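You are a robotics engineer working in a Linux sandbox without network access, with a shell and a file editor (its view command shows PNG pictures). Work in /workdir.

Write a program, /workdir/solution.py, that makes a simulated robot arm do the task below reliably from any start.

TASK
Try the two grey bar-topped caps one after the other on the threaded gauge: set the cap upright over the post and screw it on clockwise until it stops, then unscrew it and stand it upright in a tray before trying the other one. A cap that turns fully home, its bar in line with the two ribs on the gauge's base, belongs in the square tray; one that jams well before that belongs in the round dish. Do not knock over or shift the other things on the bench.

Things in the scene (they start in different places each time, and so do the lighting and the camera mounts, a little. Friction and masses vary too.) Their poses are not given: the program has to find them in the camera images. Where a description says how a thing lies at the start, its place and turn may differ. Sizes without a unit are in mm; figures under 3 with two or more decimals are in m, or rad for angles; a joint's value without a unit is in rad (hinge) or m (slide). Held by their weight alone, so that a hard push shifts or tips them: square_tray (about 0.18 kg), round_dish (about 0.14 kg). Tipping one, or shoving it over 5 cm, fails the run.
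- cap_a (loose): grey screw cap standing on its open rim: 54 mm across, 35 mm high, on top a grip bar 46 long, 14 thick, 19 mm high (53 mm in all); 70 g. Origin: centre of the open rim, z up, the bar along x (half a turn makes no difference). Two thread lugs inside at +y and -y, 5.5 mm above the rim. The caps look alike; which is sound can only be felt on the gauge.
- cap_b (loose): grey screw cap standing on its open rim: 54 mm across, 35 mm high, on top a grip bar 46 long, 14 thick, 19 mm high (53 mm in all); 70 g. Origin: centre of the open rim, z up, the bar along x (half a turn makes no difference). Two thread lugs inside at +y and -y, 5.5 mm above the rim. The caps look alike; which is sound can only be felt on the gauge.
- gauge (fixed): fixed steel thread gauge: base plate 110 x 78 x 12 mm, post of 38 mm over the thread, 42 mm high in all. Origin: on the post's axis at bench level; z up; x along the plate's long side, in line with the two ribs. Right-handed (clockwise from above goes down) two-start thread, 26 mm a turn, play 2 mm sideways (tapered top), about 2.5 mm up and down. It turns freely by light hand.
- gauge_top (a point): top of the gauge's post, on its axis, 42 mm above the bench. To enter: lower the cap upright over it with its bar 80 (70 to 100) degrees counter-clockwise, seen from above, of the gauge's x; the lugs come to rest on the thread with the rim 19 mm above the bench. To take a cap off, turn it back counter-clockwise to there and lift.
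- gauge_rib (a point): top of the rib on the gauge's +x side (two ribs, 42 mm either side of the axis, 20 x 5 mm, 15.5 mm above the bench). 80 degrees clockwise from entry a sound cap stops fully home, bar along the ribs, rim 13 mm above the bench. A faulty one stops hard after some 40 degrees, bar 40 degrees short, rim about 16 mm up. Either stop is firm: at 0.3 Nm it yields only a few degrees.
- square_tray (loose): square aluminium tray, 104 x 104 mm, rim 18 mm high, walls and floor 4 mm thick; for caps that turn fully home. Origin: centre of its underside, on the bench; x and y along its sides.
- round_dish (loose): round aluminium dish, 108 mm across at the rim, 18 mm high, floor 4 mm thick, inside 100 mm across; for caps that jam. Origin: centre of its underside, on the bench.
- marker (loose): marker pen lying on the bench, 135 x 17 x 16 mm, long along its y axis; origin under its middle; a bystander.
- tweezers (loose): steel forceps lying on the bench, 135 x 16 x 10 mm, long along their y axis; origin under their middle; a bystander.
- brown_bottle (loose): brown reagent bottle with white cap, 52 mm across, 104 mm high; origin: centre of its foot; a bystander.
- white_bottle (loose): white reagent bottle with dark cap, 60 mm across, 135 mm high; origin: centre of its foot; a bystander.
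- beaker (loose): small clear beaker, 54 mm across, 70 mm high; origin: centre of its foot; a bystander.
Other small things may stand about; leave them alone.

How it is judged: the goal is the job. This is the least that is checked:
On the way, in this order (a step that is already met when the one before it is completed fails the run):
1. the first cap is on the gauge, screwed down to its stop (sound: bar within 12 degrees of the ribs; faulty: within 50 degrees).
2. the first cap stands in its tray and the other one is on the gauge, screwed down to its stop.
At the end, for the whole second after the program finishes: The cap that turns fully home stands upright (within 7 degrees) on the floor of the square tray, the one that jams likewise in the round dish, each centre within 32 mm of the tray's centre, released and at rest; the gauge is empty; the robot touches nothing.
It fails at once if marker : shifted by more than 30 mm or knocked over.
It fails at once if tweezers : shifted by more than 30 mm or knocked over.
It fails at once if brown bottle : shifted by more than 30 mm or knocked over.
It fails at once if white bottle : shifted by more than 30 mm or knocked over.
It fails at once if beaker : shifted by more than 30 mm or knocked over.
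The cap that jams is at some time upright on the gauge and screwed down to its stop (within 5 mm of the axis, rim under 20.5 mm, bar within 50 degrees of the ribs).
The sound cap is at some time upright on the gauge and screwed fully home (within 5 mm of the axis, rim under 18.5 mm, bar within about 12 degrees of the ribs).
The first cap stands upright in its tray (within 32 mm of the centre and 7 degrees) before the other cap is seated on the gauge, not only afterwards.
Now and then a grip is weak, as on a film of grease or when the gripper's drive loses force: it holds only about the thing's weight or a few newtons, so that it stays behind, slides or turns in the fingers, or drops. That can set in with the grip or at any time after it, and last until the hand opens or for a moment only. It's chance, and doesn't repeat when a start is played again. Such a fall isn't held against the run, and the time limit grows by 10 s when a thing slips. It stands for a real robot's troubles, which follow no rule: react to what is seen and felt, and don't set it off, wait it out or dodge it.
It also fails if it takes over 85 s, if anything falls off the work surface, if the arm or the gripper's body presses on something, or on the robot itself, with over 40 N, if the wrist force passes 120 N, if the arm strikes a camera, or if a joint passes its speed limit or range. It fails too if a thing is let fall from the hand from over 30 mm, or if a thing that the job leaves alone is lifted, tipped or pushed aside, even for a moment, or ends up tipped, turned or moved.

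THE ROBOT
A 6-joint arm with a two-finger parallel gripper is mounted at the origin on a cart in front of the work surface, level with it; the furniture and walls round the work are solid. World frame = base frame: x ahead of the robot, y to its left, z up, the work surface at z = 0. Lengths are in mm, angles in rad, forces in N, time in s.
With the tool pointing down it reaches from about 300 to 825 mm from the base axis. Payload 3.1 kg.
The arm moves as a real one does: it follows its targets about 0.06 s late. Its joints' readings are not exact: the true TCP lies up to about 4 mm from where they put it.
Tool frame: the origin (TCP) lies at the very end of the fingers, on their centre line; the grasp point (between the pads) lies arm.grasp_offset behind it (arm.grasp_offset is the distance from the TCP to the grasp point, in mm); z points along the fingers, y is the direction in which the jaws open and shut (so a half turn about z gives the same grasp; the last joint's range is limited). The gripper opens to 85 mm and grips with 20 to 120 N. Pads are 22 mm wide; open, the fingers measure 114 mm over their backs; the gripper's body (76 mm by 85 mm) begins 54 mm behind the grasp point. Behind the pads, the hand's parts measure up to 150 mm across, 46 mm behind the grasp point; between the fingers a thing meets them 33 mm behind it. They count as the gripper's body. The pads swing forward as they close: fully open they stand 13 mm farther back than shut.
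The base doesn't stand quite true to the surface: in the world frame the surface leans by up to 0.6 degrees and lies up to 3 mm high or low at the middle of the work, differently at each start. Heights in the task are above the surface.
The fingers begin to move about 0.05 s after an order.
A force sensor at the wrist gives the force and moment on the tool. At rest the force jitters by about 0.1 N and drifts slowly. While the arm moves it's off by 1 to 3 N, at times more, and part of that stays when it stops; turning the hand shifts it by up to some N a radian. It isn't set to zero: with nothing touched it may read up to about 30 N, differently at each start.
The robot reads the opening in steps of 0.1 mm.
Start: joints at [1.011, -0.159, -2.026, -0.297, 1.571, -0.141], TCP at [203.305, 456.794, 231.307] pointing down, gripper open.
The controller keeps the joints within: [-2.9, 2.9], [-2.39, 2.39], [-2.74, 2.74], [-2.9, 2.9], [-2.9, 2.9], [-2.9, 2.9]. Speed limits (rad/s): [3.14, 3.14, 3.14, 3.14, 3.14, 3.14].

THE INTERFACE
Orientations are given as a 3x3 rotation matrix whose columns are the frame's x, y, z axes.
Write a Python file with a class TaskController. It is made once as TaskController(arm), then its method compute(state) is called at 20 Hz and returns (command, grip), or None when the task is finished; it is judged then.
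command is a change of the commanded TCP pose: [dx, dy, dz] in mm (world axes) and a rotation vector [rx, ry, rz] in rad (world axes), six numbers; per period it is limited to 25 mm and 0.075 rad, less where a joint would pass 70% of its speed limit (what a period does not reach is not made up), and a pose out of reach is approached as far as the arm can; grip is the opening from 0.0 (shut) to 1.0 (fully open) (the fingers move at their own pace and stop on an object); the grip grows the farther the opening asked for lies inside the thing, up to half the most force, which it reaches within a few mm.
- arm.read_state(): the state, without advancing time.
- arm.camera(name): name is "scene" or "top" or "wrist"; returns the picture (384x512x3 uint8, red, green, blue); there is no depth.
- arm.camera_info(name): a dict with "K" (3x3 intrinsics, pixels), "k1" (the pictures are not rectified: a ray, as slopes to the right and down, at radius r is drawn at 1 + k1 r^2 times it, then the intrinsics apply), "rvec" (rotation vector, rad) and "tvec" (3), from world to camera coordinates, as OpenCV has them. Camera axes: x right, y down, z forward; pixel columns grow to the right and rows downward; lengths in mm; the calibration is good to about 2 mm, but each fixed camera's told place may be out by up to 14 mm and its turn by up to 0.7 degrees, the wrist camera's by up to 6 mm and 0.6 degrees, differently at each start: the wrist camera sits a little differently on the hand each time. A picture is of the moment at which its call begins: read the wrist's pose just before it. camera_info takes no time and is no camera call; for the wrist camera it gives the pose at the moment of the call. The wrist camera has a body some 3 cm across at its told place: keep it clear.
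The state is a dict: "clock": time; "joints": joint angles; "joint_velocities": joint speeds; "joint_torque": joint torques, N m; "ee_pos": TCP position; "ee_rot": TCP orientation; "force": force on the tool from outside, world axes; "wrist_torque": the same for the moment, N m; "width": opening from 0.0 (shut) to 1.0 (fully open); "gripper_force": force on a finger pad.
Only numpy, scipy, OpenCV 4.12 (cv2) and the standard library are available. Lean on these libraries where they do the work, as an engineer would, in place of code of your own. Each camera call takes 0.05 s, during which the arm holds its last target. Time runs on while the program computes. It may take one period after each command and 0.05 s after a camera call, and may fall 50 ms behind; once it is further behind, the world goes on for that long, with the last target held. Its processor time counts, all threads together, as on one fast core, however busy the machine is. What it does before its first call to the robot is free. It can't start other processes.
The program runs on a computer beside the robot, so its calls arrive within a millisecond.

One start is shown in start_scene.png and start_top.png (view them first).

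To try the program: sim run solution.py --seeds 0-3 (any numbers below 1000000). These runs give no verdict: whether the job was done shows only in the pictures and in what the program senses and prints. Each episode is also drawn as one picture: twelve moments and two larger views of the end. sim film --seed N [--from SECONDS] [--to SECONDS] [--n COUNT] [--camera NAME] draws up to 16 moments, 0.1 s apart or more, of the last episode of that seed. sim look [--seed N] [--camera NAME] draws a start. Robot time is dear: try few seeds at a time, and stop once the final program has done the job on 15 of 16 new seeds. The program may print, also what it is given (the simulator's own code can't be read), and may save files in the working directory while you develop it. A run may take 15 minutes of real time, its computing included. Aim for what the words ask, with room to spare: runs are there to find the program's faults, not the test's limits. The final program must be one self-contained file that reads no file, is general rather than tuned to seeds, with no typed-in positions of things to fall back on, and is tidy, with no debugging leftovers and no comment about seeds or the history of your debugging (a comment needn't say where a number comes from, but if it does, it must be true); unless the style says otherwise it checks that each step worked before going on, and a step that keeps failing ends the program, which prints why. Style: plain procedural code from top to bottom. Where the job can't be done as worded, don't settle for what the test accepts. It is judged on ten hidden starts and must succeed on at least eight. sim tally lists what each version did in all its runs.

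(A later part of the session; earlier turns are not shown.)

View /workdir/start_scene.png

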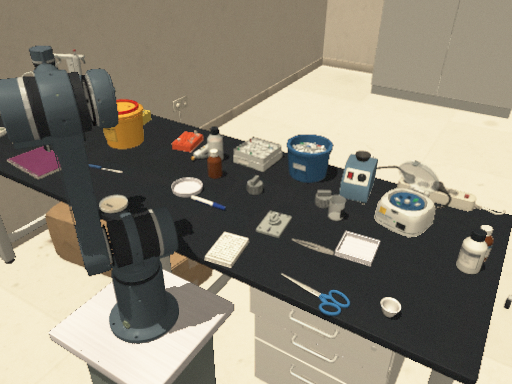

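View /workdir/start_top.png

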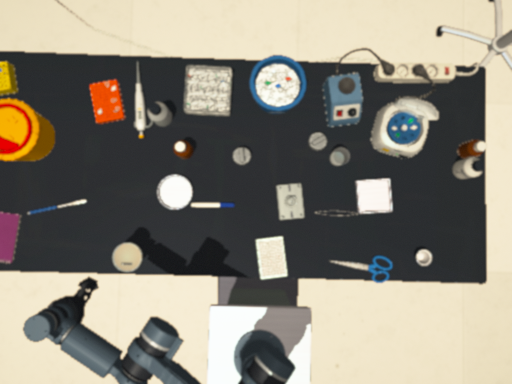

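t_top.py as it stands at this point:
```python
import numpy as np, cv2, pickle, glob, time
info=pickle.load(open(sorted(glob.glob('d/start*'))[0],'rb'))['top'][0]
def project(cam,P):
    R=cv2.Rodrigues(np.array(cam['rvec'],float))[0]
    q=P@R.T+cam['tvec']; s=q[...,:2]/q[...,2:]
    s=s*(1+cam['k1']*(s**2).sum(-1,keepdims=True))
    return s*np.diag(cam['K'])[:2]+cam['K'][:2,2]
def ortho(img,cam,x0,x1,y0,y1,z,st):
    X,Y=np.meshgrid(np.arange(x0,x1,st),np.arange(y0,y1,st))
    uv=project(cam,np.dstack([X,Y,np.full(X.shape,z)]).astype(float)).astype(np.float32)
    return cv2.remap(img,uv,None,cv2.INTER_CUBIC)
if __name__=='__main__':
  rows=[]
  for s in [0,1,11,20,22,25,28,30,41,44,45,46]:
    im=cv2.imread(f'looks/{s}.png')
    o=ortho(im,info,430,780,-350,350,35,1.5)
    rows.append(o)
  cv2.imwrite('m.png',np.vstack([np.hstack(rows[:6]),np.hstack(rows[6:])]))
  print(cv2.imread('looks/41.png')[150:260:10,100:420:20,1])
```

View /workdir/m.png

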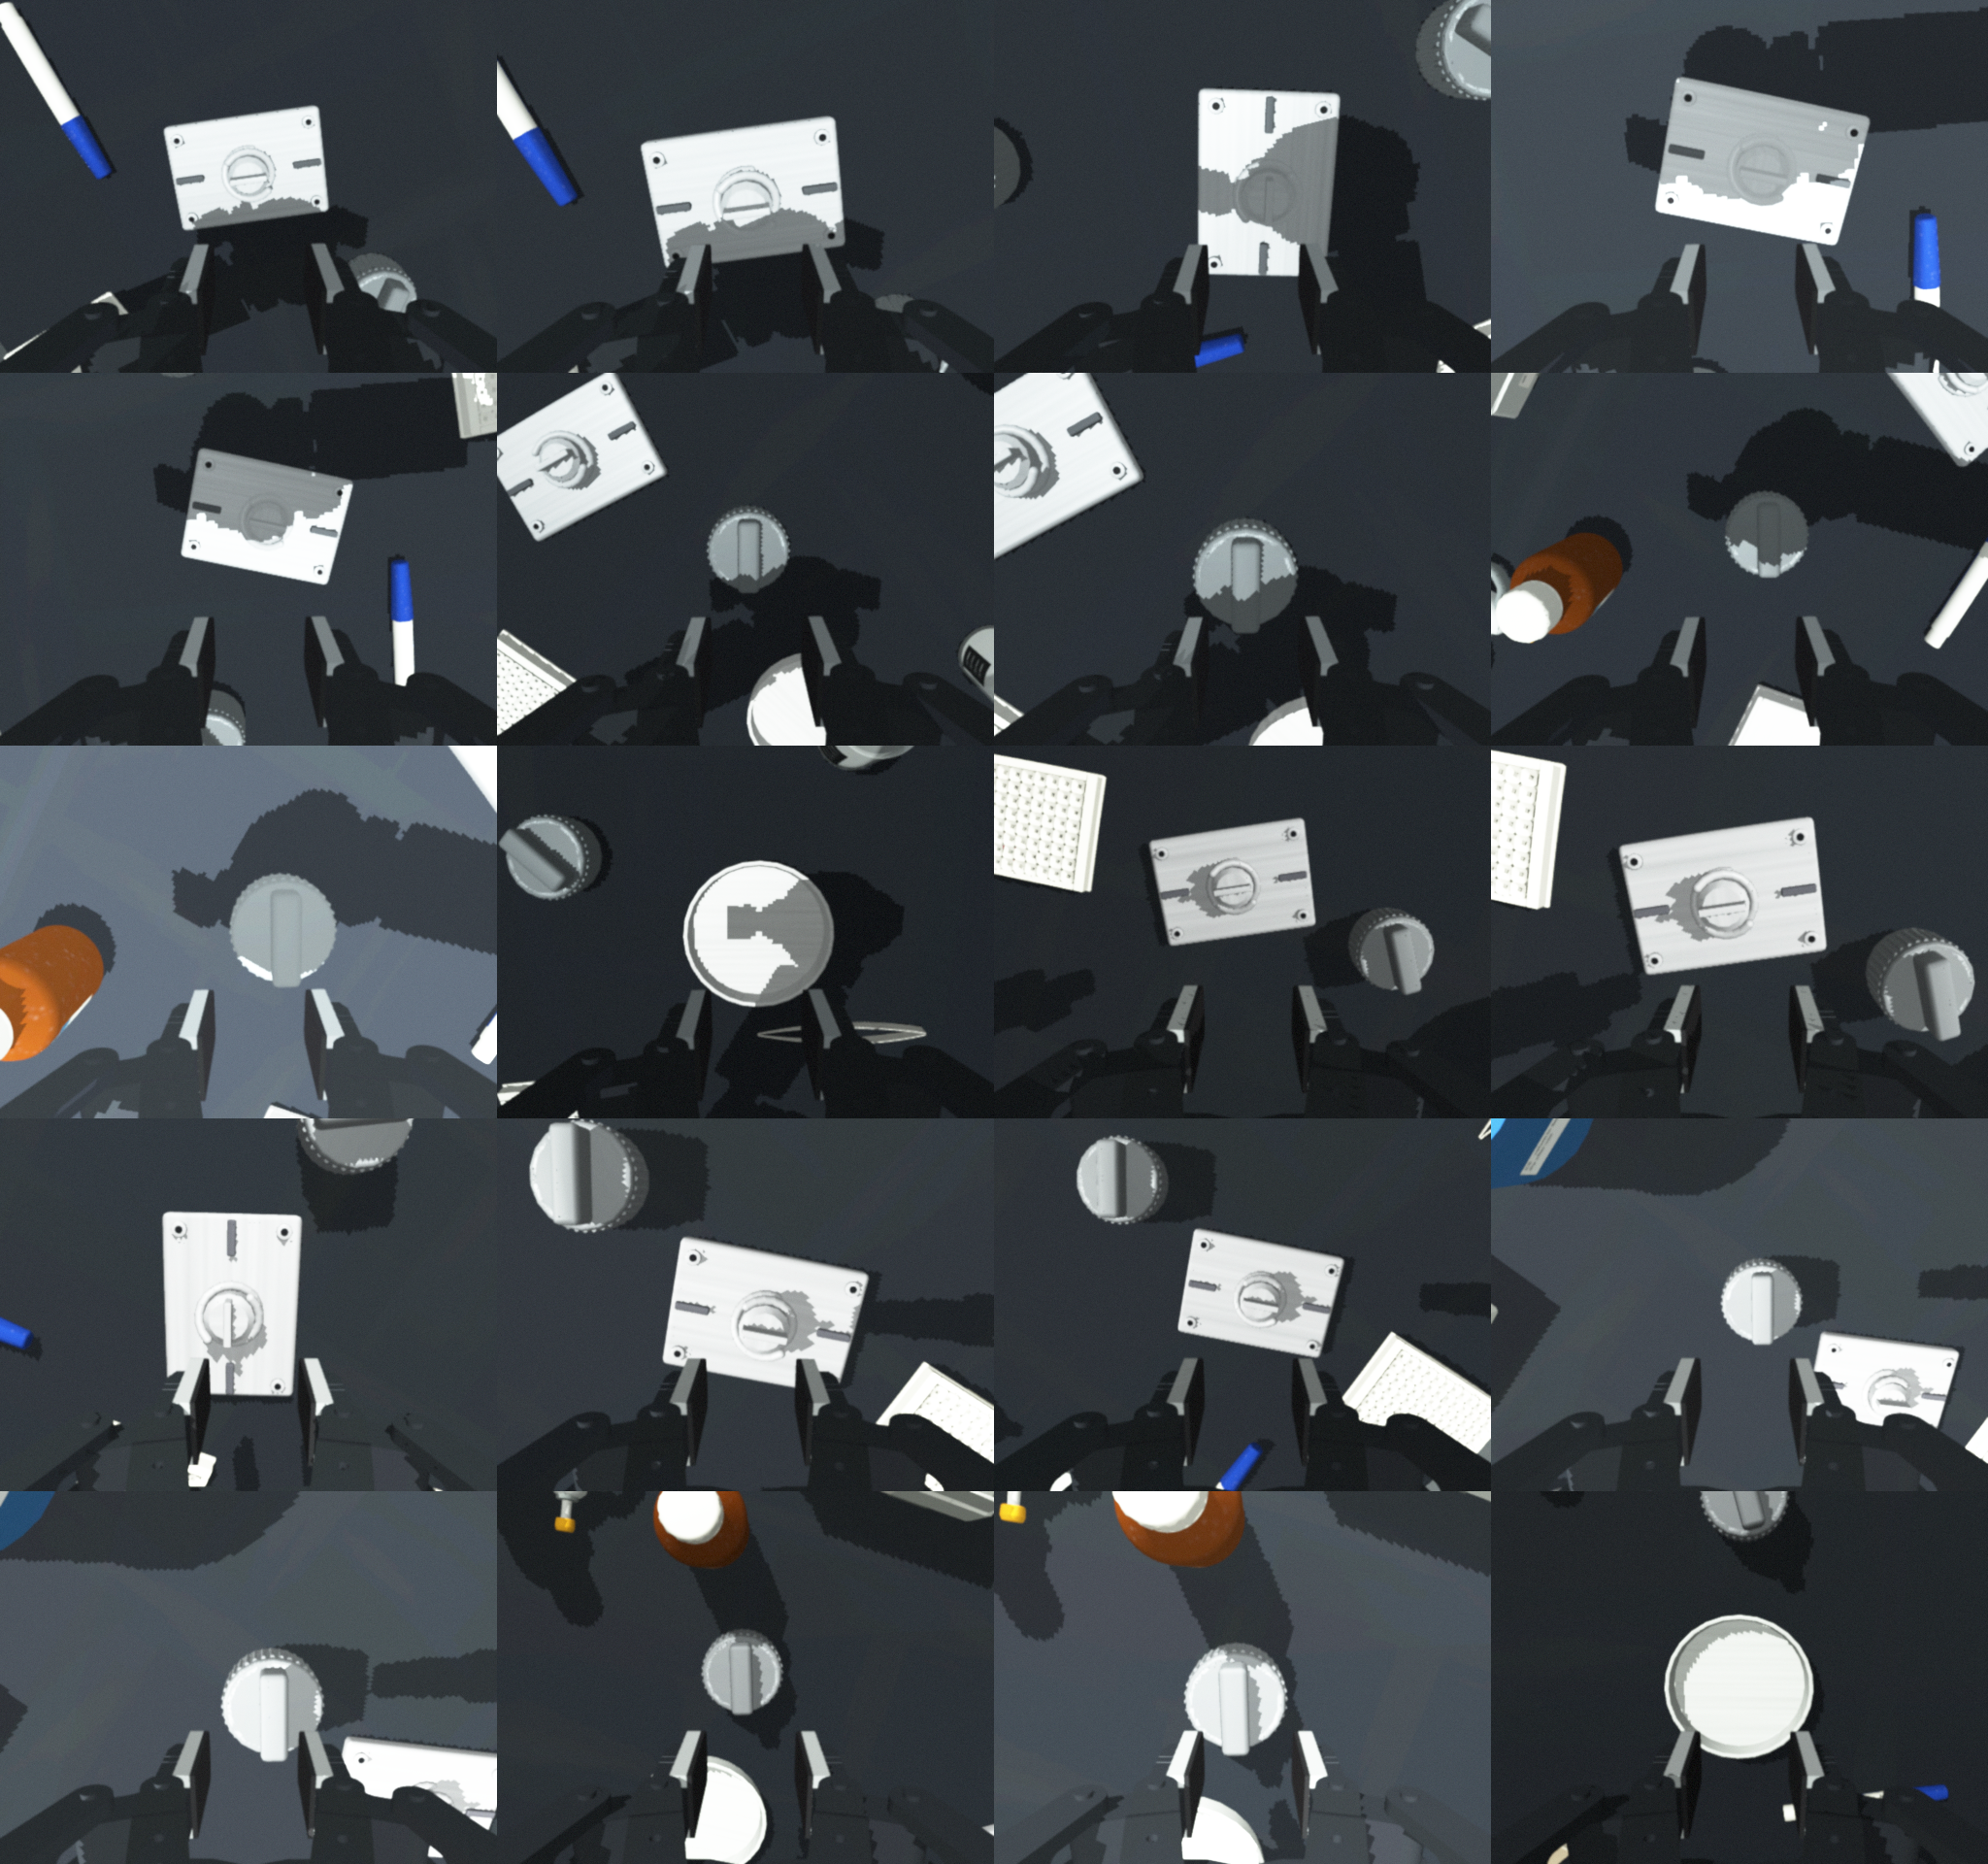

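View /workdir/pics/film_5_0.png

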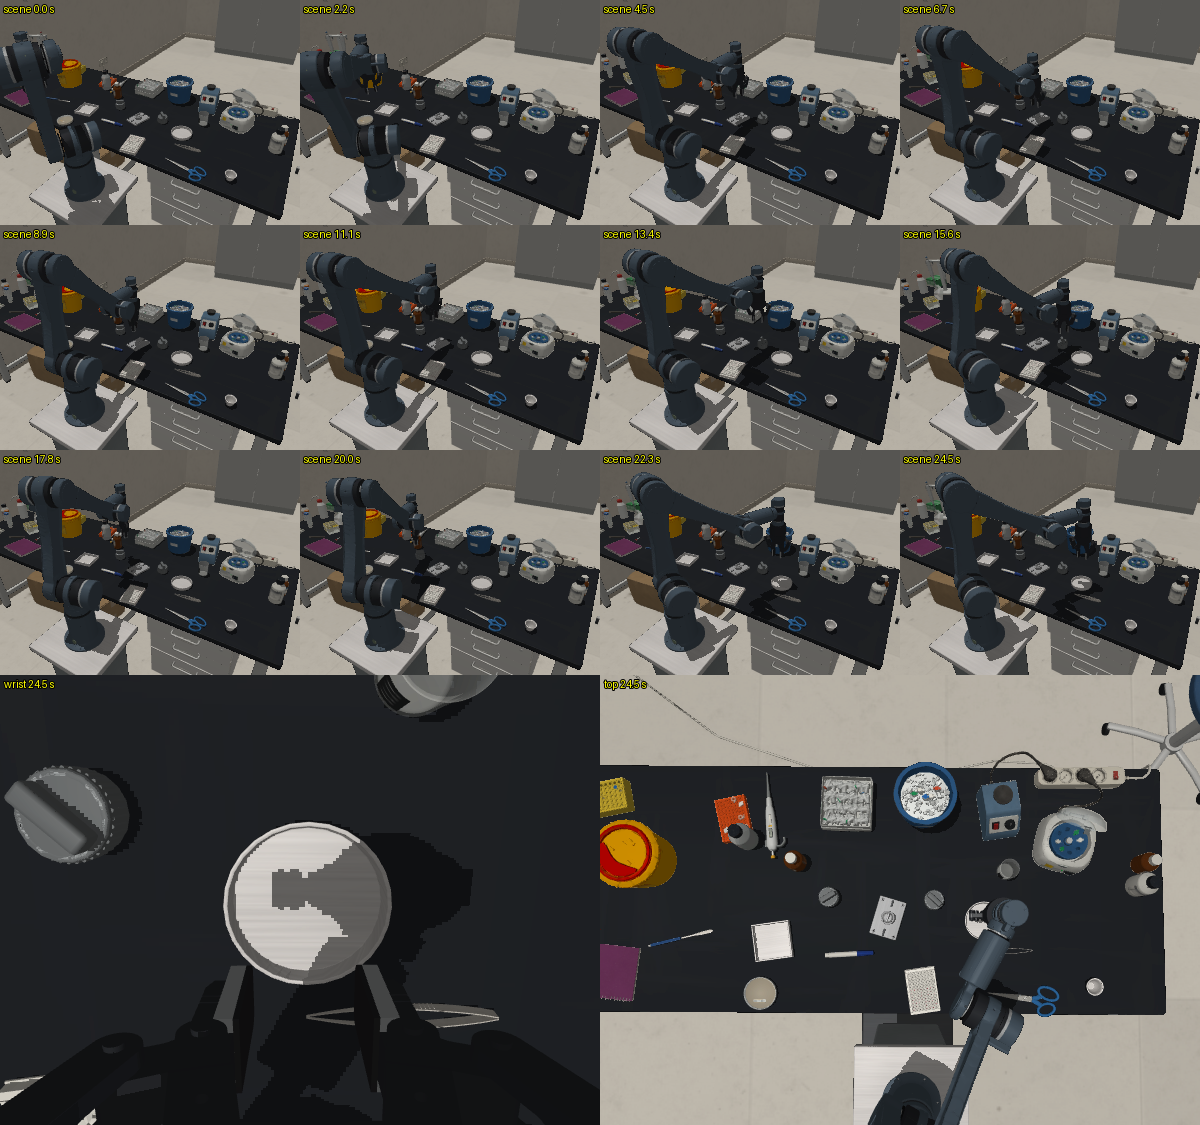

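```bash
cd /workdir; cat > t_fit.py <<'E'
import numpy as np, cv2, pickle
from scipy.spatial.transform import Rotation as Rot
from scipy.optimize import least_squares
from scipy.ndimage import map_coordinates
from t_top import project
np.set_printoptions(precision=2,suppress=True,linewidth=200)
def proj(v,P,m):
    _,st,i,_=v;R=cv2.Rodrigues(np.array(i['rvec'],float))[0]
    q=(P@R.T+i['tvec']-m[:3])@Rot.from_rotvec(m[3:]).as_matrix();s=q[...,:2]/q[...,2:]
    s=s*(1+i['k1']*(s**2).sum(-1,keepdims=True));return s*np.diag(i['K'])[:2]+i['K'][:2,2]
t=np.linspace(-.42,.42,20);o=np.ones(20)
P=np.r_[np.c_[t*110,o*39,o*12],np.c_[o*55,t*78,o*12]];N=np.r_[np.c_[0*o,o,0*o],np.c_[o,0*o,0*o]]
P=np.r_[P,P*[-1,-1,1]];N=np.r_[N,-N]
def W(g,P): return P@(Rot.from_rotvec([g[4],g[5],0])*Rot.from_rotvec([0,0,g[3]])).as_matrix().T+g[:3]
def edges(v,g,m,rng):
    G=cv2.cvtColor(v[3],cv2.COLOR_RGB2GRAY).astype(np.float32)
    u=proj(v,W(g,P),m);T=np.cross([0,0,1],N);d=proj(v,W(g,P+T),m)-u;n=np.c_[d[:,1],-d[:,0]];n/=np.linalg.norm(n,axis=1)[:,None]
    n*=np.sign(((proj(v,W(g,P+N),m)-u)*n).sum(1))[:,None]
    s=np.arange(-rng,rng+.01,.25);q=u[:,None]+s[None,:,None]*n[:,None]
    I=map_coordinates(G,[q[...,1],q[...,0]],order=1,mode='nearest')
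    from scipy.ndimage import gaussian_filter1d
    D=-gaussian_filter1d(I,3,order=1,axis=1)*4;k=D.argmax(1);ok=D.max(1)>8
    return u+s[k][:,None]*n,n,ok
for f,g0 in(('512_70',[512.5,70,0,-.26,0,0]),('485_-30',[485,-30,0,.52,0,0])):
  log,pics=pickle.load(open(f'd/ex_{f}.pkl','rb'))
  for sel in([0,1,2,3,4],[0,4],[1,3],[0,1,3],[0,2,3]):
    V=[pics[k] for k in sel];x=np.r_[g0,np.zeros(7)]
    for rng in(40,30,15,6,3,3):
        E=[edges(v,x[:6],x[6:12],rng) for v in V]
        def res(x): return np.r_[np.concatenate([(((proj(v,W(x[:6],P),x[6:12])-e)*n).sum(1)+x[12])[ok] for v,(e,n,ok) in zip(V,E)]),x[4:6]/.008,x[6:9]/3,x[9:12]/.006,x[12]/.5]
        r=least_squares(res,x,loss='soft_l1' if rng>6 else 'cauchy',f_scale=.5,x_scale=[1,1,1,.01,.01,.01,1,1,1,.01,.01,.01,1]);x=r.x
    print(sel,x[:3],np.degrees(x[3:6]),x[6:9],np.degrees(x[9:12]),x[12:],np.median(abs(r.fun)).round(2))
    if len(sel)==5:
      k=0
      for v,(e,n,ok) in zip(V,E):
        rr=((proj(v,W(x[:6],P),x[6:12])-e)*n).sum(1)+x[12];print('   ',np.median(rr.reshape(4,20),axis=1))
a=np.hstack([cv2.resize(pickle.load(open(f'd/ex_{f}.pkl','rb'))[1][k][3][80:280,140:380,::-1],None,fx=3,fy=3,interpolation=cv2.INTER_CUBIC) for f,k in(('512_70',6),('485_-30',1),('485_-30',6))])
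cv2.imwrite('m.png',a)
E
python3 t_fit.py
```

View /workdir/m.png

```text
[0, 1, 2, 3, 4] [507.17  66.32   0.02] [-16.9    0.34  -0.05] [-3.56 -1.92 -0.14] [0.15 0.5  0.03] [0.27] 0.14
    [0.06 0.06 0.05 0.07]
    [-0.4   0.11 -0.18  0.07]
    [ 0.29  0.1   0.09 -0.17]
    [-0.45 -0.21 -0.16 -0.13]
    [ 0.05  0.04 -0.2   0.07]
[0, 4] [507.7   69.7    0.37] [-17.14   9.88  -1.89] [ -0.48 -47.36  -0.01] [-9.18 -0.12 -0.02] [0.04] 0.16
[1, 3] [508.24  74.75   9.84] [-17.43  18.4   -3.42] [  0.68 -65.17  -0.01] [-17.52  -0.54  -0.04] [0.02] 0.12
[0, 1, 3] [507.23  66.42   0.47] [-16.88   0.31  -0.07] [-3.44 -1.16 -0.19] [0.3  0.48 0.03] [0.17] 0.14
[0, 2, 3] [507.22  66.3    0.21] [-16.9    0.78  -0.05] [-3.7  -2.57 -0.13] [0.01 0.54 0.02] [0.2] 0.19
[0, 1, 2, 3, 4] [473.06 -19.16  -3.19] [28.3   0.08  0.53] [ 0.72 -1.67 -0.26] [ 0.1  -0.3  -0.02] [-0.13] 0.13
    [-0.14  0.12  0.1   0.1 ]
    [ 0.11  0.11 -0.15  0.11]
    [ 0.12 -0.14  0.1  -0.13]
    [-0.11 -0.13 -0.15 -0.02]
    [-0.13  0.1   0.11  0.12]
[0, 4] [473.03 -19.14  -3.4 ] [28.31  0.15  0.08] [-0.14 -1.32 -0.2 ] [ 0.17 -0.13 -0.02] [-0.08] 0.1
[1, 3] [473.11 -19.23  -3.32] [28.35  0.19  0.24] [ 0.62 -1.56 -0.19] [ 0.13 -0.27 -0.03] [-0.09] 0.11
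[0, 1, 3] [473.09 -19.22  -3.16] [28.32  0.35  0.13] [ 0.65 -2.18 -0.19] [-0.02 -0.28 -0.02] [-0.13] 0.12
[0, 2, 3] [473.07 -19.2   -2.45] [28.28 -0.01  0.09] [ 0.74 -1.01 -0.17] [ 0.19 -0.3  -0.03] [-0.32] 0.1
```

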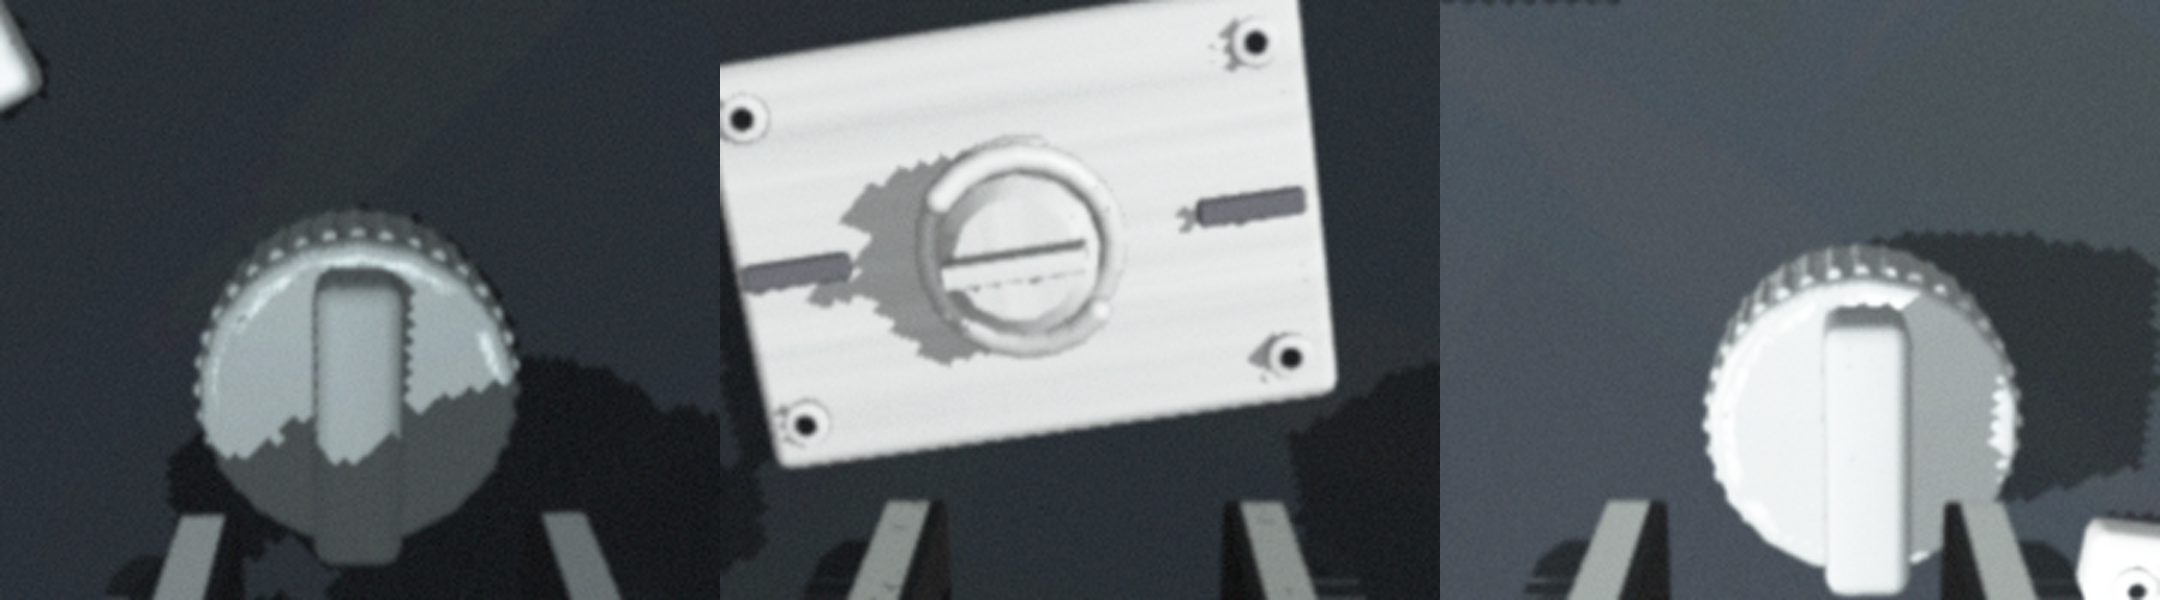

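```bash
cd /workdir; python3 -c "
import pickle,glob,cv2,numpy as np
o=pickle.load(open(sorted(glob.glob('d/start*'))[0],'rb'))
from t_top import *
rows=[]
for z in (90,110,130,150):
  a=ortho(o['top'][1],o['top'][0],650,980,-480,200,z,1.5);b=ortho(o['scene'][1],o['scene'][0],650,980,-480,200,z,1.5)
  rows.append(np.vstack([a,b,a//2+b//2])[...,::-1])
cv2.imwrite('m.png',np.hstack(rows))"
cat > solution.py <<'E'
"""Try two screw caps on a thread gauge and sort them into a tray and a dish.

The top camera gives the rough layout. The wrist camera, calibrated on the
gauge's plate, gives the exact places. Heights and the screw's stop are felt
with the wrist's force sensor.

Every function that moves the arm is a generator that yields one command per
period. Lengths are in mm, angles in rad, forces in N.
"""
from types import SimpleNamespace

import cv2
import numpy as np
from scipy.ndimage import gaussian_filter1d, map_coordinates
from scipy.optimize import least_squares
from scipy.spatial.transform import Rotation

cv2.setNumThreads(1)

# Robot
PERIOD = 0.05
START_TCP = (203.305, 456.794, 231.307)
START_YAW = 1.152
FULL_OPENING = 85.0
BAR_OPENING = 30.0          # jaws ready to take a bar
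CAMERA_REACH = 60.0         # hand set back so far that the camera looks straight down
LOOK_HEIGHT = 155.0         # TCP above the bench, clear of the bottles

# Things
CAP_RADIUS, CAP_SHOULDER, CAP_HEIGHT = 27.0, 35.0, 53.0
BAR_LENGTH, BAR_THICKNESS = 46.0, 14.0
PLATE_LENGTH, PLATE_WIDTH, PLATE_HEIGHT = 110.0, 78.0, 12.0
POST_HEIGHT = 42.0
TRAY_SIDE, DISH_RADIUS, TRAY_RIM, TRAY_FLOOR = 104.0, 54.0, 18.0, 4.0
LEAD = 26.0 / (2 * np.pi)   # mm per rad
ENTRY_ANGLE = np.radians(84)
ENTRY_RIM = 19.4            # rim above the bench when the lugs rest on the thread

# Handling
SHOULDER_GAP = 2.0          # fingertips above the cap's shoulder when it is held
HOLD = CAP_SHOULDER + SHOULDER_GAP
TOUCH_FORCE = 5.0
STOP_TORQUE = 0.25          # N m
TRIES = 4


class Failure(Exception):
    """The job cannot go on."""


class Slip(Exception):
    """The cap is no longer held properly."""


# ---------------------------------------------------------------- geometry

def unit(angle):
    return np.array([np.cos(angle), np.sin(angle)])


def turn2(angle):
    return np.array([unit(angle), unit(angle + np.pi / 2)]).T


def half_turn_near(angle, reference):
    """The one of angle + k pi that lies nearest to the reference."""
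    return reference + (angle - reference + np.pi / 2) % np.pi - np.pi / 2


def bearing(xy):
    return np.arctan2(xy[1], xy[0])


def pointing_down(yaw):
    c, s = unit(yaw)
    return np.array([[c, s, 0], [s, -c, 0], [0, 0, -1.0]])


def circle(radius, n=72):
    """An outline: points and their outward normals."""
    normals = unit(np.linspace(0, 2 * np.pi, n, endpoint=False)).T
    return radius * normals, normals


def rectangle(length, width, n=20):
    t, one = np.linspace(-0.42, 0.42, n), np.ones(n)
    points = np.r_[np.c_[t * length, one * width / 2], np.c_[one * length / 2, t * width]]
    normals = np.r_[np.c_[0 * one, one], np.c_[one, 0 * one]]
    return np.r_[points, -points], np.r_[normals, -normals]


PLATE = (rectangle(PLATE_LENGTH, PLATE_WIDTH), np.radians(np.arange(-90, 90, 5)))
TRAYS = {"square tray": (rectangle(TRAY_SIDE, TRAY_SIDE), np.radians(np.arange(0, 90, 5))),
         "round dish": (circle(DISH_RADIUS), np.zeros(1))}


# ------------------------------------------------------------------ vision

def take_view(rig, name):
    info = rig.arm.camera_info(name)
    image = rig.arm.camera(name)
    return SimpleNamespace(
        image=image, grey=cv2.cvtColor(image, cv2.COLOR_RGB2GRAY).astype(np.float32),
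        rot=Rotation.from_rotvec(np.array(info["rvec"])).as_matrix(), shift=np.array(info["tvec"]),
        K=np.array(info["K"]), k1=info["k1"], mount=rig.mount if name == "wrist" else np.zeros(6))


def project(view, points, mount=None):
    """Pixels of world points; mount is the camera's shift and turn from its told pose."""
    mount = view.mount if mount is None else mount
    local = (points @ view.rot.T + view.shift - mount[:3]) @ Rotation.from_rotvec(mount[3:]).as_matrix()
    slope = local[..., :2] / local[..., 2:]
    slope = slope * (1 + view.k1 * (slope ** 2).sum(-1, keepdims=True))
    return slope * np.diag(view.K)[:2] + view.K[:2, 2]


def at_height(xy, z):
    return np.concatenate([xy, np.full(xy.shape[:-1] + (1,), z)], axis=-1)


def plan_view(view, centre, half_size, z, step):
    """The picture redrawn as a map of the level plane at height z, with its edges.

    Edges are complex numbers that point from bright to dark; their size is the
    relative change in brightness per cell.
    """
    half_size = np.broadcast_to(half_size, 2)
    axes = [c + np.arange(-h, h + step / 2, step) for c, h in zip(centre, half_size)]
    xy = np.dstack(np.meshgrid(*axes))
    pixels = project(view, at_height(xy, z)).astype(np.float32)
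    image = cv2.remap(view.image, pixels, None, cv2.INTER_LINEAR, borderMode=cv2.BORDER_REPLICATE)
    level = np.log(cv2.cvtColor(image, cv2.COLOR_RGB2GRAY).astype(np.float32) + 20)
    edges = -(cv2.Sobel(level, cv2.CV_32F, 1, 0) + 1j * cv2.Sobel(level, cv2.CV_32F, 0, 1)) / 8
    return SimpleNamespace(xy=xy, step=step, image=image, edges=edges)


def outline_scores(plan, outline, angles, faint, either_way=False):
    """How well (up to 1) the outline fits at each cell, and at which angle.

    The outline is bright inside unless either_way; edges below faint count little.
    """
    power = 2 if either_way else 1
    field = (plan.edges / np.hypot(abs(plan.edges), faint)) ** power
    parts = [np.ascontiguousarray(part, np.float32) for part in (field.real, field.imag)]
    points, normals = outline
    half = int(np.linalg.norm(points, axis=1).max() / plan.step) + 2
    scores = []
    for angle in angles:
        cells = np.rint(points @ turn2(angle).T / plan.step).astype(int) + half
        kernel = np.zeros((2 * half + 1, 2 * half + 1), np.complex64)
        np.add.at(kernel, (cells[:, 1], cells[:, 0]), (normals @ turn2(angle).T @ [1, 1j]) ** power)
        scores.append(sum(cv2.filter2D(part, -1, weights / len(points), borderType=cv2.BORDER_CONSTANT)
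                          for part, weights in zip(parts, (kernel.real, kernel.imag))))
    return np.max(scores, axis=0), angles[np.argmax(scores, axis=0)]


def best_cells(plan, scores, count, apart=30.0):
    scores, cells = scores.copy(), []
    for _ in range(count):
        column, row = cv2.minMaxLoc(scores)[3]
        cells.append((row, column))
        cv2.circle(scores, (column, row), int(apart / plan.step), -1, -1)
    return cells


def find_outline(plan, shape, faint=0.12):
    scores, angles = outline_scores(plan, *shape, faint)
    cell = best_cells(plan, scores, 1)[0]
    return SimpleNamespace(xy=plan.xy[cell].copy(), yaw=angles[cell], score=scores[cell])


def cap_candidates(plan):
    """Cap-sized discs in the top view, those crossed by straight lines first."""
    scores, _ = outline_scores(plan, circle(CAP_RADIUS + 0.5), np.zeros(1), 0.06)
    found = []
    for cell in best_cells(plan, scores, 6):
        lines = plan.edges[np.linalg.norm(plan.xy - plan.xy[cell], axis=2) < 21] ** 2
        straightness = abs(lines.sum()) / (abs(lines).sum() + 1e-9)
        found.append(SimpleNamespace(xy=plan.xy[cell].copy(), yaw=np.angle(-lines.sum()) / 2,
                                     score=scores[cell] + 0.3 * straightness))
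    return sorted(found, key=lambda cap: -cap.score)


def bulky_things(plan, known):
    """Points of the bench covered by anything thicker than a pen, other than the known things."""
    bench = cv2.medianBlur(plan.image, 75)
    mask = (plan.image.astype(int) - bench).max(axis=2) > 20
    for xy, radius in known:
        mask &= np.linalg.norm(plan.xy - xy, axis=2) > radius
    disc = cv2.getStructuringElement(cv2.MORPH_ELLIPSE, (11, 11))
    return plan.xy[cv2.morphologyEx(mask.astype(np.uint8), cv2.MORPH_OPEN, disc) > 0]


def trace_edges(view, points, normals, reach, mount=None, either_way=False):
    """The strongest edge within reach pixels across each outline point: pixels, normals, strengths."""
    pixels = project(view, points, mount)
    along = project(view, points + np.cross([0, 0, 1], normals), mount) - pixels
    across = along[:, ::-1] * [-1, 1] / np.linalg.norm(along, axis=1, keepdims=True)
    offsets = np.arange(-reach, reach + 0.1, 0.25)
    samples = pixels[:, None] + offsets[None, :, None] * across[:, None]
    profile = map_coordinates(view.grey, [samples[..., 1], samples[..., 0]], order=1, mode="nearest")
    fall = -4 * gaussian_filter1d(profile, 3, axis=1, order=1, mode="nearest")
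    fall = abs(fall) if either_way else fall
    return pixels + offsets[fall.argmax(axis=1), None] * across, across, fall.max(axis=1)


def fit_gauge(views, sightings):
    """Fit the gauge's pose and the wrist camera's mount together to the plate's edges.

    The unknowns are the gauge's place (3), yaw and lean (2), the mount (6) and
    the pixels by which a bright edge spreads.
    """
    points, normals = at_height(PLATE[0][0], PLATE_HEIGHT), at_height(PLATE[0][1], 0)

    def placed(x):
        rot = (Rotation.from_rotvec([x[4], x[5], 0]) * Rotation.from_rotvec([0, 0, x[3]])).as_matrix()
        return points @ rot.T + x[:3], normals @ rot.T

    def residuals(x, traces):
        plate = placed(x)[0]
        gaps = [(((project(view, plate, x[6:12]) - pixels) * across).sum(1) + x[12])[strength > 6]
                for view, (pixels, across, strength) in zip(views, traces)]
        return np.concatenate(gaps + [x[4:6] / 0.008, x[6:9] / 4, x[9:12] / 0.008, x[12:] / 0.4])

    yaw = sightings[0].yaw
    guesses = [np.r_[seen.xy, 0, half_turn_near(seen.yaw, yaw), np.zeros(9)] for seen in sightings]
    x = np.mean(guesses, axis=0)
    for reach, loss in ((10, "soft_l1"), (5, "cauchy"), (3, "cauchy")):
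        traces = [trace_edges(view, *placed(guess), reach, guess[6:12]) for view, guess in zip(views, guesses)]
        fit = least_squares(residuals, x, args=(traces,), loss=loss, f_scale=0.5, x_scale="jac", max_nfev=25)
        x = fit.x
        guesses = [x] * len(views)
    matched = np.sum(abs(fit.fun) < 0.7) / (len(views) * len(points))
    return SimpleNamespace(xy=x[:2], z=x[2], yaw=x[3], matched=matched), x[6:12]


def find_cap(view, near, reach, base, ignore=()):
    """The upright cap within reach of a place, its rim at height base, or None."""
    shoulder = base + CAP_SHOULDER - 3
    discs = plan_view(view, near, reach + 35, shoulder, 1.0)
    scores, _ = outline_scores(discs, circle(CAP_RADIUS - 0.5), np.zeros(1), 0.03, either_way=True)
    scores[np.linalg.norm(discs.xy - near, axis=2) > reach] = -1
    for xy in ignore:
        scores[np.linalg.norm(discs.xy - xy, axis=2) < CAP_RADIUS] = -1
    found = []
    for cell in best_cells(discs, scores, 3, apart=10):
        bars = plan_view(view, discs.xy[cell], 30, base + CAP_HEIGHT - 2, 0.6)
        fits, angles = outline_scores(bars, rectangle(BAR_LENGTH, BAR_THICKNESS), np.radians(np.arange(0, 180, 3)),
                                      0.015, either_way=True)
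        fits[np.linalg.norm(bars.xy - discs.xy[cell], axis=2) > 3] = -1
        bar = best_cells(bars, fits, 1)[0]
        found.append(SimpleNamespace(xy=discs.xy[cell], yaw=angles[bar], disc=scores[cell], bar=fits[bar],
                                     barxy=bars.xy[bar]))
    cap = max(found, key=lambda c: c.disc + c.bar)
    normals = circle(1)[1]
    x = np.r_[cap.xy, CAP_RADIUS - 0.5]
    pixels, across, _ = trace_edges(view, at_height(x[:2] + x[2] * normals, shoulder), at_height(normals, 0), 4,
                                    either_way=True)
    x = least_squares(lambda x: ((project(view, at_height(x[:2] + x[2] * normals, shoulder)) - pixels) * across).sum(1),
                      x, loss="soft_l1", f_scale=0.7).x
    cap.xy, cap.radius = x[:2], x[2]
    print("cap", cap)
    return cap if cap.disc > 0.3 and cap.bar > 0.2 else None


# ------------------------------------------------------------------ motion

def tcp(rig):
    return np.array(rig.state["ee_pos"])


def hand_yaw(rig):
    """The measured yaw, on the same turn as the commanded one."""
    return half_turn_near(bearing(np.array(rig.state["ee_rot"])[:, 0]), rig.yaw)


def opening(rig):
    return rig.state["width"] * FULL_OPENING


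def wrench(rig):
    return np.r_[rig.state["force"], rig.state["wrist_torque"]]


def command(rig, pos, yaw):
    """One period. Raises Slip if the jaws show that a held bar has gone or turned."""
    change = np.r_[pos - rig.pos, 0, 0, yaw - rig.yaw]
    rig.pos, rig.yaw = np.array(pos, float), yaw
    yield change
    if rig.holding and abs(opening(rig) - rig.holding) > 2.5:
        raise Slip(f"the jaws went from {rig.holding:.1f} to {opening(rig):.1f} mm")


def wait(rig, seconds):
    for _ in range(round(seconds / PERIOD)):
        yield from command(rig, rig.pos, rig.yaw)


def move(rig, xy=None, z=None, yaw=None, speed=400.0):
    """A smooth straight move with at most the given speed."""
    start, start_yaw = rig.pos, rig.yaw
    goal = np.r_[start[:2] if xy is None else xy, start[2] if z is None else z]
    turn = 0.0 if yaw is None else yaw - start_yaw
    distance = np.linalg.norm(goal - start)
    wrist_turn = max(abs(turn), abs(turn - bearing(goal) + bearing(start)))
    seconds = np.pi / 2 * max(distance / speed, wrist_turn / 1.4, np.sqrt(distance / 900), 0.1)
    steps = int(np.ceil(seconds / PERIOD))
    for share in (1 - np.cos(np.pi * np.arange(1, steps + 1) / steps)) / 2:
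        yield from command(rig, start + share * (goal - start), start_yaw + share * turn)


def settle(rig, tolerance):
    """Wait until the hand is where it was sent; an error that lasts is steered out."""
    calm = 0
    for n in range(60):
        error = rig.pos - tcp(rig)
        calm = calm + 1 if np.linalg.norm(error) < tolerance else 0
        if calm == 3:
            return
        if n > 24:
            rig.pos = rig.pos - 0.1 * error
            yield from command(rig, rig.pos + 0.1 * error, rig.yaw)
        else:
            yield from command(rig, rig.pos, rig.yaw)
    raise Failure(f"the hand does not reach {rig.pos.round()}")


def tare(rig):
    readings = []
    for _ in range(3):
        yield from wait(rig, PERIOD)
        readings.append(wrench(rig))
    rig.zero = np.mean(readings, axis=0)


def load(rig):
    return wrench(rig) - rig.zero


def give_way(rig, slack=2.5):
    """The small step along the force on the hand that eases it."""
    force = load(rig)[:3]
    return np.clip(0.03 * (force - np.clip(force, -slack, slack)), -0.5, 0.5)


def lower_until_touch(rig, lowest, speed=20.0, compliant=False):
    """Go down until something bears the hand; returns the TCP's height then, or None."""
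    while rig.pos[2] > lowest:
        step = give_way(rig) if compliant else np.zeros(3)
        step[2] = -speed * PERIOD
        yield from command(rig, rig.pos + step, rig.yaw)
        if load(rig)[2] > TOUCH_FORCE:
            height = tcp(rig)[2]
            yield from command(rig, np.r_[rig.pos[:2], height], rig.yaw)
            return height
    return None


def set_jaws(rig, width):
    rig.holding, rig.grip = None, width / FULL_OPENING
    yield from wait(rig, 0.2)
    for _ in range(30):
        before = opening(rig)
        yield from wait(rig, 0.1)
        if abs(opening(rig) - before) < 0.15:
            return


def look_at(rig, xy, yaw, height=LOOK_HEIGHT):
    """Take a wrist picture from straight above a place."""
    z = rig.bench + height
    if rig.pos[2] < z - 10:
        yield from move(rig, z=z)
    yield from move(rig, xy - CAMERA_REACH * unit(yaw), z, yaw)
    yield from wait(rig, 0.25)
    return take_view(rig, "wrist")


# ------------------------------------------------------------------- steps

def survey(rig):
    """The rough layout, from the top camera."""
    plan = plan_view(take_view(rig, "top"), (540, 0), (290, 560), TRAY_RIM, 2.5)
    gauge = find_outline(plan, PLATE)
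    trays = {name: find_outline(plan, shape) for name, shape in TRAYS.items()}
    for name, thing in {"gauge": gauge, **trays}.items():
        if thing.score < 0.6:
            raise Failure(f"the top camera does not show the {name}")
    caps = cap_candidates(plan)
    known = [(thing.xy, 72) for thing in (gauge, *trays.values())] + [(cap.xy, 33) for cap in caps[:2]]
    return SimpleNamespace(gauge=gauge, trays=trays, caps=caps, obstacles=bulky_things(plan, known))


def measure_gauge(rig, scene):
    """View the gauge from two heights and two sides; correct the camera and the layout."""
    rough = near = scene.gauge.xy
    for _ in range(2):
        views, sightings = [], []
        for side, height in ((1, 190), (1, 110), (-1, 110)):
            yaw = bearing(near) + side * 1.3
            view = yield from look_at(rig, near - 20 * unit(yaw), yaw, height)
            seen = find_outline(plan_view(view, near, 110, PLATE_HEIGHT, 2.0), PLATE)
            views.append(view)
            sightings.append(seen)
            near = seen.xy
        gauge, mount = fit_gauge(views, sightings)
        print("gauge", gauge, mount, sightings)
        if gauge.matched > 0.6:
            break
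    else:
        raise Failure("the gauge's plate does not fit the wrist pictures")
    rig.mount, rig.bench, scene.gauge = mount, gauge.z, gauge
    for thing in (*scene.trays.values(), *scene.caps):
        thing.xy = thing.xy + gauge.xy - rough
    scene.obstacles = scene.obstacles + gauge.xy - rough


def pick_up(rig, cap, base):
    """Feel for the cap's shoulder with the open fingers, then grip the bar just above it."""
    rig.grip = BAR_OPENING / FULL_OPENING
    yaw = half_turn_near(cap.yaw, rig.yaw)
    yield from move(rig, cap.xy, yaw=yaw)
    yield from move(rig, z=base + CAP_SHOULDER + 12)
    yield from settle(rig, 1.0)
    yield from tare(rig)
    shoulder = yield from lower_until_touch(rig, base + CAP_SHOULDER - 14)
    print("shoulder", shoulder, base)
    if shoulder is None:
        raise Slip("the fingers did not find the cap")
    yield from move(rig, z=shoulder + SHOULDER_GAP)
    yield from settle(rig, 0.6)
    yield from set_jaws(rig, 0)
    print("grip", opening(rig), tcp(rig)[:2] - cap.xy)
    if abs(opening(rig) - BAR_THICKNESS) > 3:
        raise Slip(f"the jaws shut to {opening(rig):.1f} mm")
    rig.holding = opening(rig)
    return shoulder - CAP_SHOULDER


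def carry(rig, scene, xy, yaw):
    """Take the held cap to above a place, as low as the things on the way allow."""
    way = np.linspace(rig.pos[:2], xy, 40)
    blocked = any(np.any(np.linalg.norm(scene.obstacles - point, axis=1) < CAP_RADIUS + 15) for point in way)
    yield from move(rig, z=rig.bench + HOLD + (LOOK_HEIGHT if blocked else CAP_HEIGHT + 14))
    take_view(rig, "wrist")
    yield from move(rig, xy, yaw=yaw, speed=300)


def screw(rig, yaw, speed, stop_torque):
    """Turn along the thread to a yaw; returns True if a stop comes first."""
    direction = np.sign(yaw - rig.yaw)
    while direction * (yaw - rig.yaw) > 1e-6:
        turn = direction * min(speed * PERIOD, abs(yaw - rig.yaw))
        yield from command(rig, rig.pos + give_way(rig) + [0, 0, LEAD * turn], rig.yaw + turn)
        if -direction * load(rig)[5] > stop_torque:
            return True
    return False


def try_on_gauge(rig, scene):
    gauge = scene.gauge
    home = half_turn_near(gauge.yaw, bearing(gauge.xy) - ENTRY_ANGLE / 2)
    yield from carry(rig, scene, gauge.xy, home + ENTRY_ANGLE)
    yield from move(rig, z=rig.bench + HOLD + POST_HEIGHT + 7)
    yield from settle(rig, 0.6)
    yield from tare(rig)
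    take_view(rig, "wrist")
    seat = yield from lower_until_touch(rig, rig.bench + HOLD + ENTRY_RIM - 10, compliant=True)
    print("seat", rig.state["clock"], seat - rig.bench - HOLD, tcp(rig)[:2] - gauge.xy)
    yield from move(rig, z=seat + 1)
    stopped = yield from screw(rig, home - 0.25, 0.6, STOP_TORQUE)
    angle = np.degrees(hand_yaw(rig) - home)
    print("stop", rig.state["clock"], stopped, angle, load(rig), tcp(rig)[2] - rig.bench - HOLD)
    yield from wait(rig, 0.2)
    take_view(rig, "wrist")
    yield from screw(rig, home + ENTRY_ANGLE, 0.9, 0.6)
    yield from wait(rig, 0.2)
    while rig.pos[2] < rig.bench + HOLD + POST_HEIGHT + 3:
        yield from command(rig, rig.pos + give_way(rig) + [0, 0, 1.5], rig.yaw)
    return "square tray" if angle < 20 else "round dish"


def put_down(rig, scene, name):
    tray = scene.trays[name]
    yaw = np.clip(rig.yaw, bearing(tray.xy) - 1.5, bearing(tray.xy) + 1.5)
    yield from carry(rig, scene, tray.xy, yaw)
    yield from move(rig, z=rig.bench + HOLD + TRAY_FLOOR + 14)
    yield from wait(rig, 0.2)
    yield from tare(rig)
    floor = yield from lower_until_touch(rig, rig.bench + HOLD - 12)
    print("floor", floor - rig.bench - HOLD)
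    yield from set_jaws(rig, BAR_OPENING)
    view = yield from look_at(rig, tray.xy, yaw)
    cap = find_cap(view, tray.xy, 30, floor - HOLD)
    seen = find_outline(plan_view(view, tray.xy, 90, rig.bench + TRAY_RIM, 2.0), TRAYS[name])
    print(name, seen, cap.xy - seen.xy)


def sort_caps(rig):
    scene = survey(rig)
    yield from measure_gauge(rig, scene)
    for rough in scene.caps[:2]:
        view = yield from look_at(rig, rough.xy, half_turn_near(rough.yaw, bearing(rough.xy)))
        cap = find_cap(view, rough.xy, 30, scene.gauge.z)
        rig.bench = yield from pick_up(rig, cap, rig.bench)
        name = yield from try_on_gauge(rig, scene)
        yield from put_down(rig, scene, name)


class TaskController:
    def __init__(self, arm):
        self.rig = SimpleNamespace(arm=arm, state=None, pos=np.array(START_TCP), yaw=START_YAW,
                                   grip=BAR_OPENING / FULL_OPENING, holding=None, zero=np.zeros(6),
                                   mount=np.zeros(6), bench=0.0)
        self.commands = sort_caps(self.rig)

    def compute(self, state):
        self.rig.state = state
        try:
            return next(self.commands), self.rig.grip
        except StopIteration:
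            return None
        except (Failure, Slip) as reason:
            print(f"Stopped: {reason}")
            return None
E
cat > wrap.py <<'E'

# ---- development recorder
import pickle as _pk, traceback as _tb
np.set_printoptions(precision=2, suppress=True, linewidth=250)
_Base = TaskController
class _Arm:
    def __init__(s, arm): s.a = arm; s.pics = []
    def __getattr__(s, k): return getattr(s.a, k)
    def camera(s, n):
        st, i = s.a.read_state(), s.a.camera_info(n); im = s.a.camera(n); s.pics.append((n, st, i, im, s.rig.mount.copy(), s.rig.bench)); return im
class TaskController(_Base):
    def __init__(s, arm):
        s.A = _Arm(arm); super().__init__(s.A); s.A.rig = s.rig; s.log = []; s.tag = None
    def compute(s, st):
        if s.tag is None:
            s.tag = "%04d" % int(abs(s.A.camera_info("top")["tvec"][1]) * 1000 % 10000); print("TAG", s.tag)
        try: r = super().compute(st)
        except Exception: print(_tb.format_exc()); r = None
        if "inject" in globals() and r is not None: r = inject(s, st, r)
        s.log.append((st, s.rig.pos.copy(), s.rig.yaw, s.rig.zero.copy(), s.rig.grip))
        if r is None or len(s.log) % 400 == 0: _pk.dump((s.log, s.A.pics), open(f"/workdir/d/r_{s.tag}.pkl", "wb"))
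        return r
E
cat > show.py <<'E'
import sys,pickle,numpy as np
np.set_printoptions(precision=2,suppress=True,linewidth=220,floatmode='fixed',sign=' ')
log,pics=pickle.load(open(f'd/r_{sys.argv[1]}.pkl','rb'));a,b,k=float(sys.argv[2]),float(sys.argv[3]),int(sys.argv[4])
for st,p,y,z,g in [l for l in log if a<=l[0]['clock']<=b][::k]:
    w=np.r_[st['force'],st['wrist_torque']]-z;R=st['ee_rot']
    print(f"{st['clock']:.2f}",st['ee_pos'].round(1),'e',(st['ee_pos']-p).round(1),f"y {np.degrees(y):.1f} {np.degrees(np.arctan2(R[1,0],R[0,0])):.1f}",'F',w[:3].round(1),w[3:],f"w {st['width']*85:.1f} {st['gripper_force']:.0f}")
E
cat solution.py wrap.py > dev.py; sim run dev.py --seeds 0
```

View /workdir/m.png

```text
seed 0: ran (16.15 s, 1.05 s of it while the program computed)
  peaks (forces smoothed over 0.04 s; joint_speed as a share of its limit): {'wrist_N': 9.54, 'joint_speed': 0.44}
  printed:
    TAG 2756
    gauge namespace(xy=array([507.34,  66.21]), z=np.float64(1.0969969632977046), yaw=np.float64(-0.2945955219525959), matched=np.float64(0.8708333333333333)) [-4.4  -2.44 -0.32  0.    0.01  0.  ] [namespace(xy=array([508.5,  64. ]), yaw=np.float64(-0.2617993877991494), score=np.float32(0.9716815)), namespace(xy=array([508.5,  62. ]), yaw=np.float64(-0.2617993877991494), score=np.float32(0.72683823)), namespace(xy=array([504.5,  68. ]), yaw=np.float64(-0.2617993877991494), score=np.float32(0.77598166))]
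    cap namespace(xy=array([563.53, 230.81]), yaw=np.float64(2.1467549799530254), disc=np.float32(0.7588656), bar=np.float32(0.6244114), barxy=array([563.34, 231.91]), radius=np.float64(27.15992945478702))
    shoulder 37.64705128151746 1.0969969632977046
    Stopped: the hand does not reach [564. 231.  40.]
seed 0 drawn, picture: /workdir/pics/film_7_0.png
1 run
```

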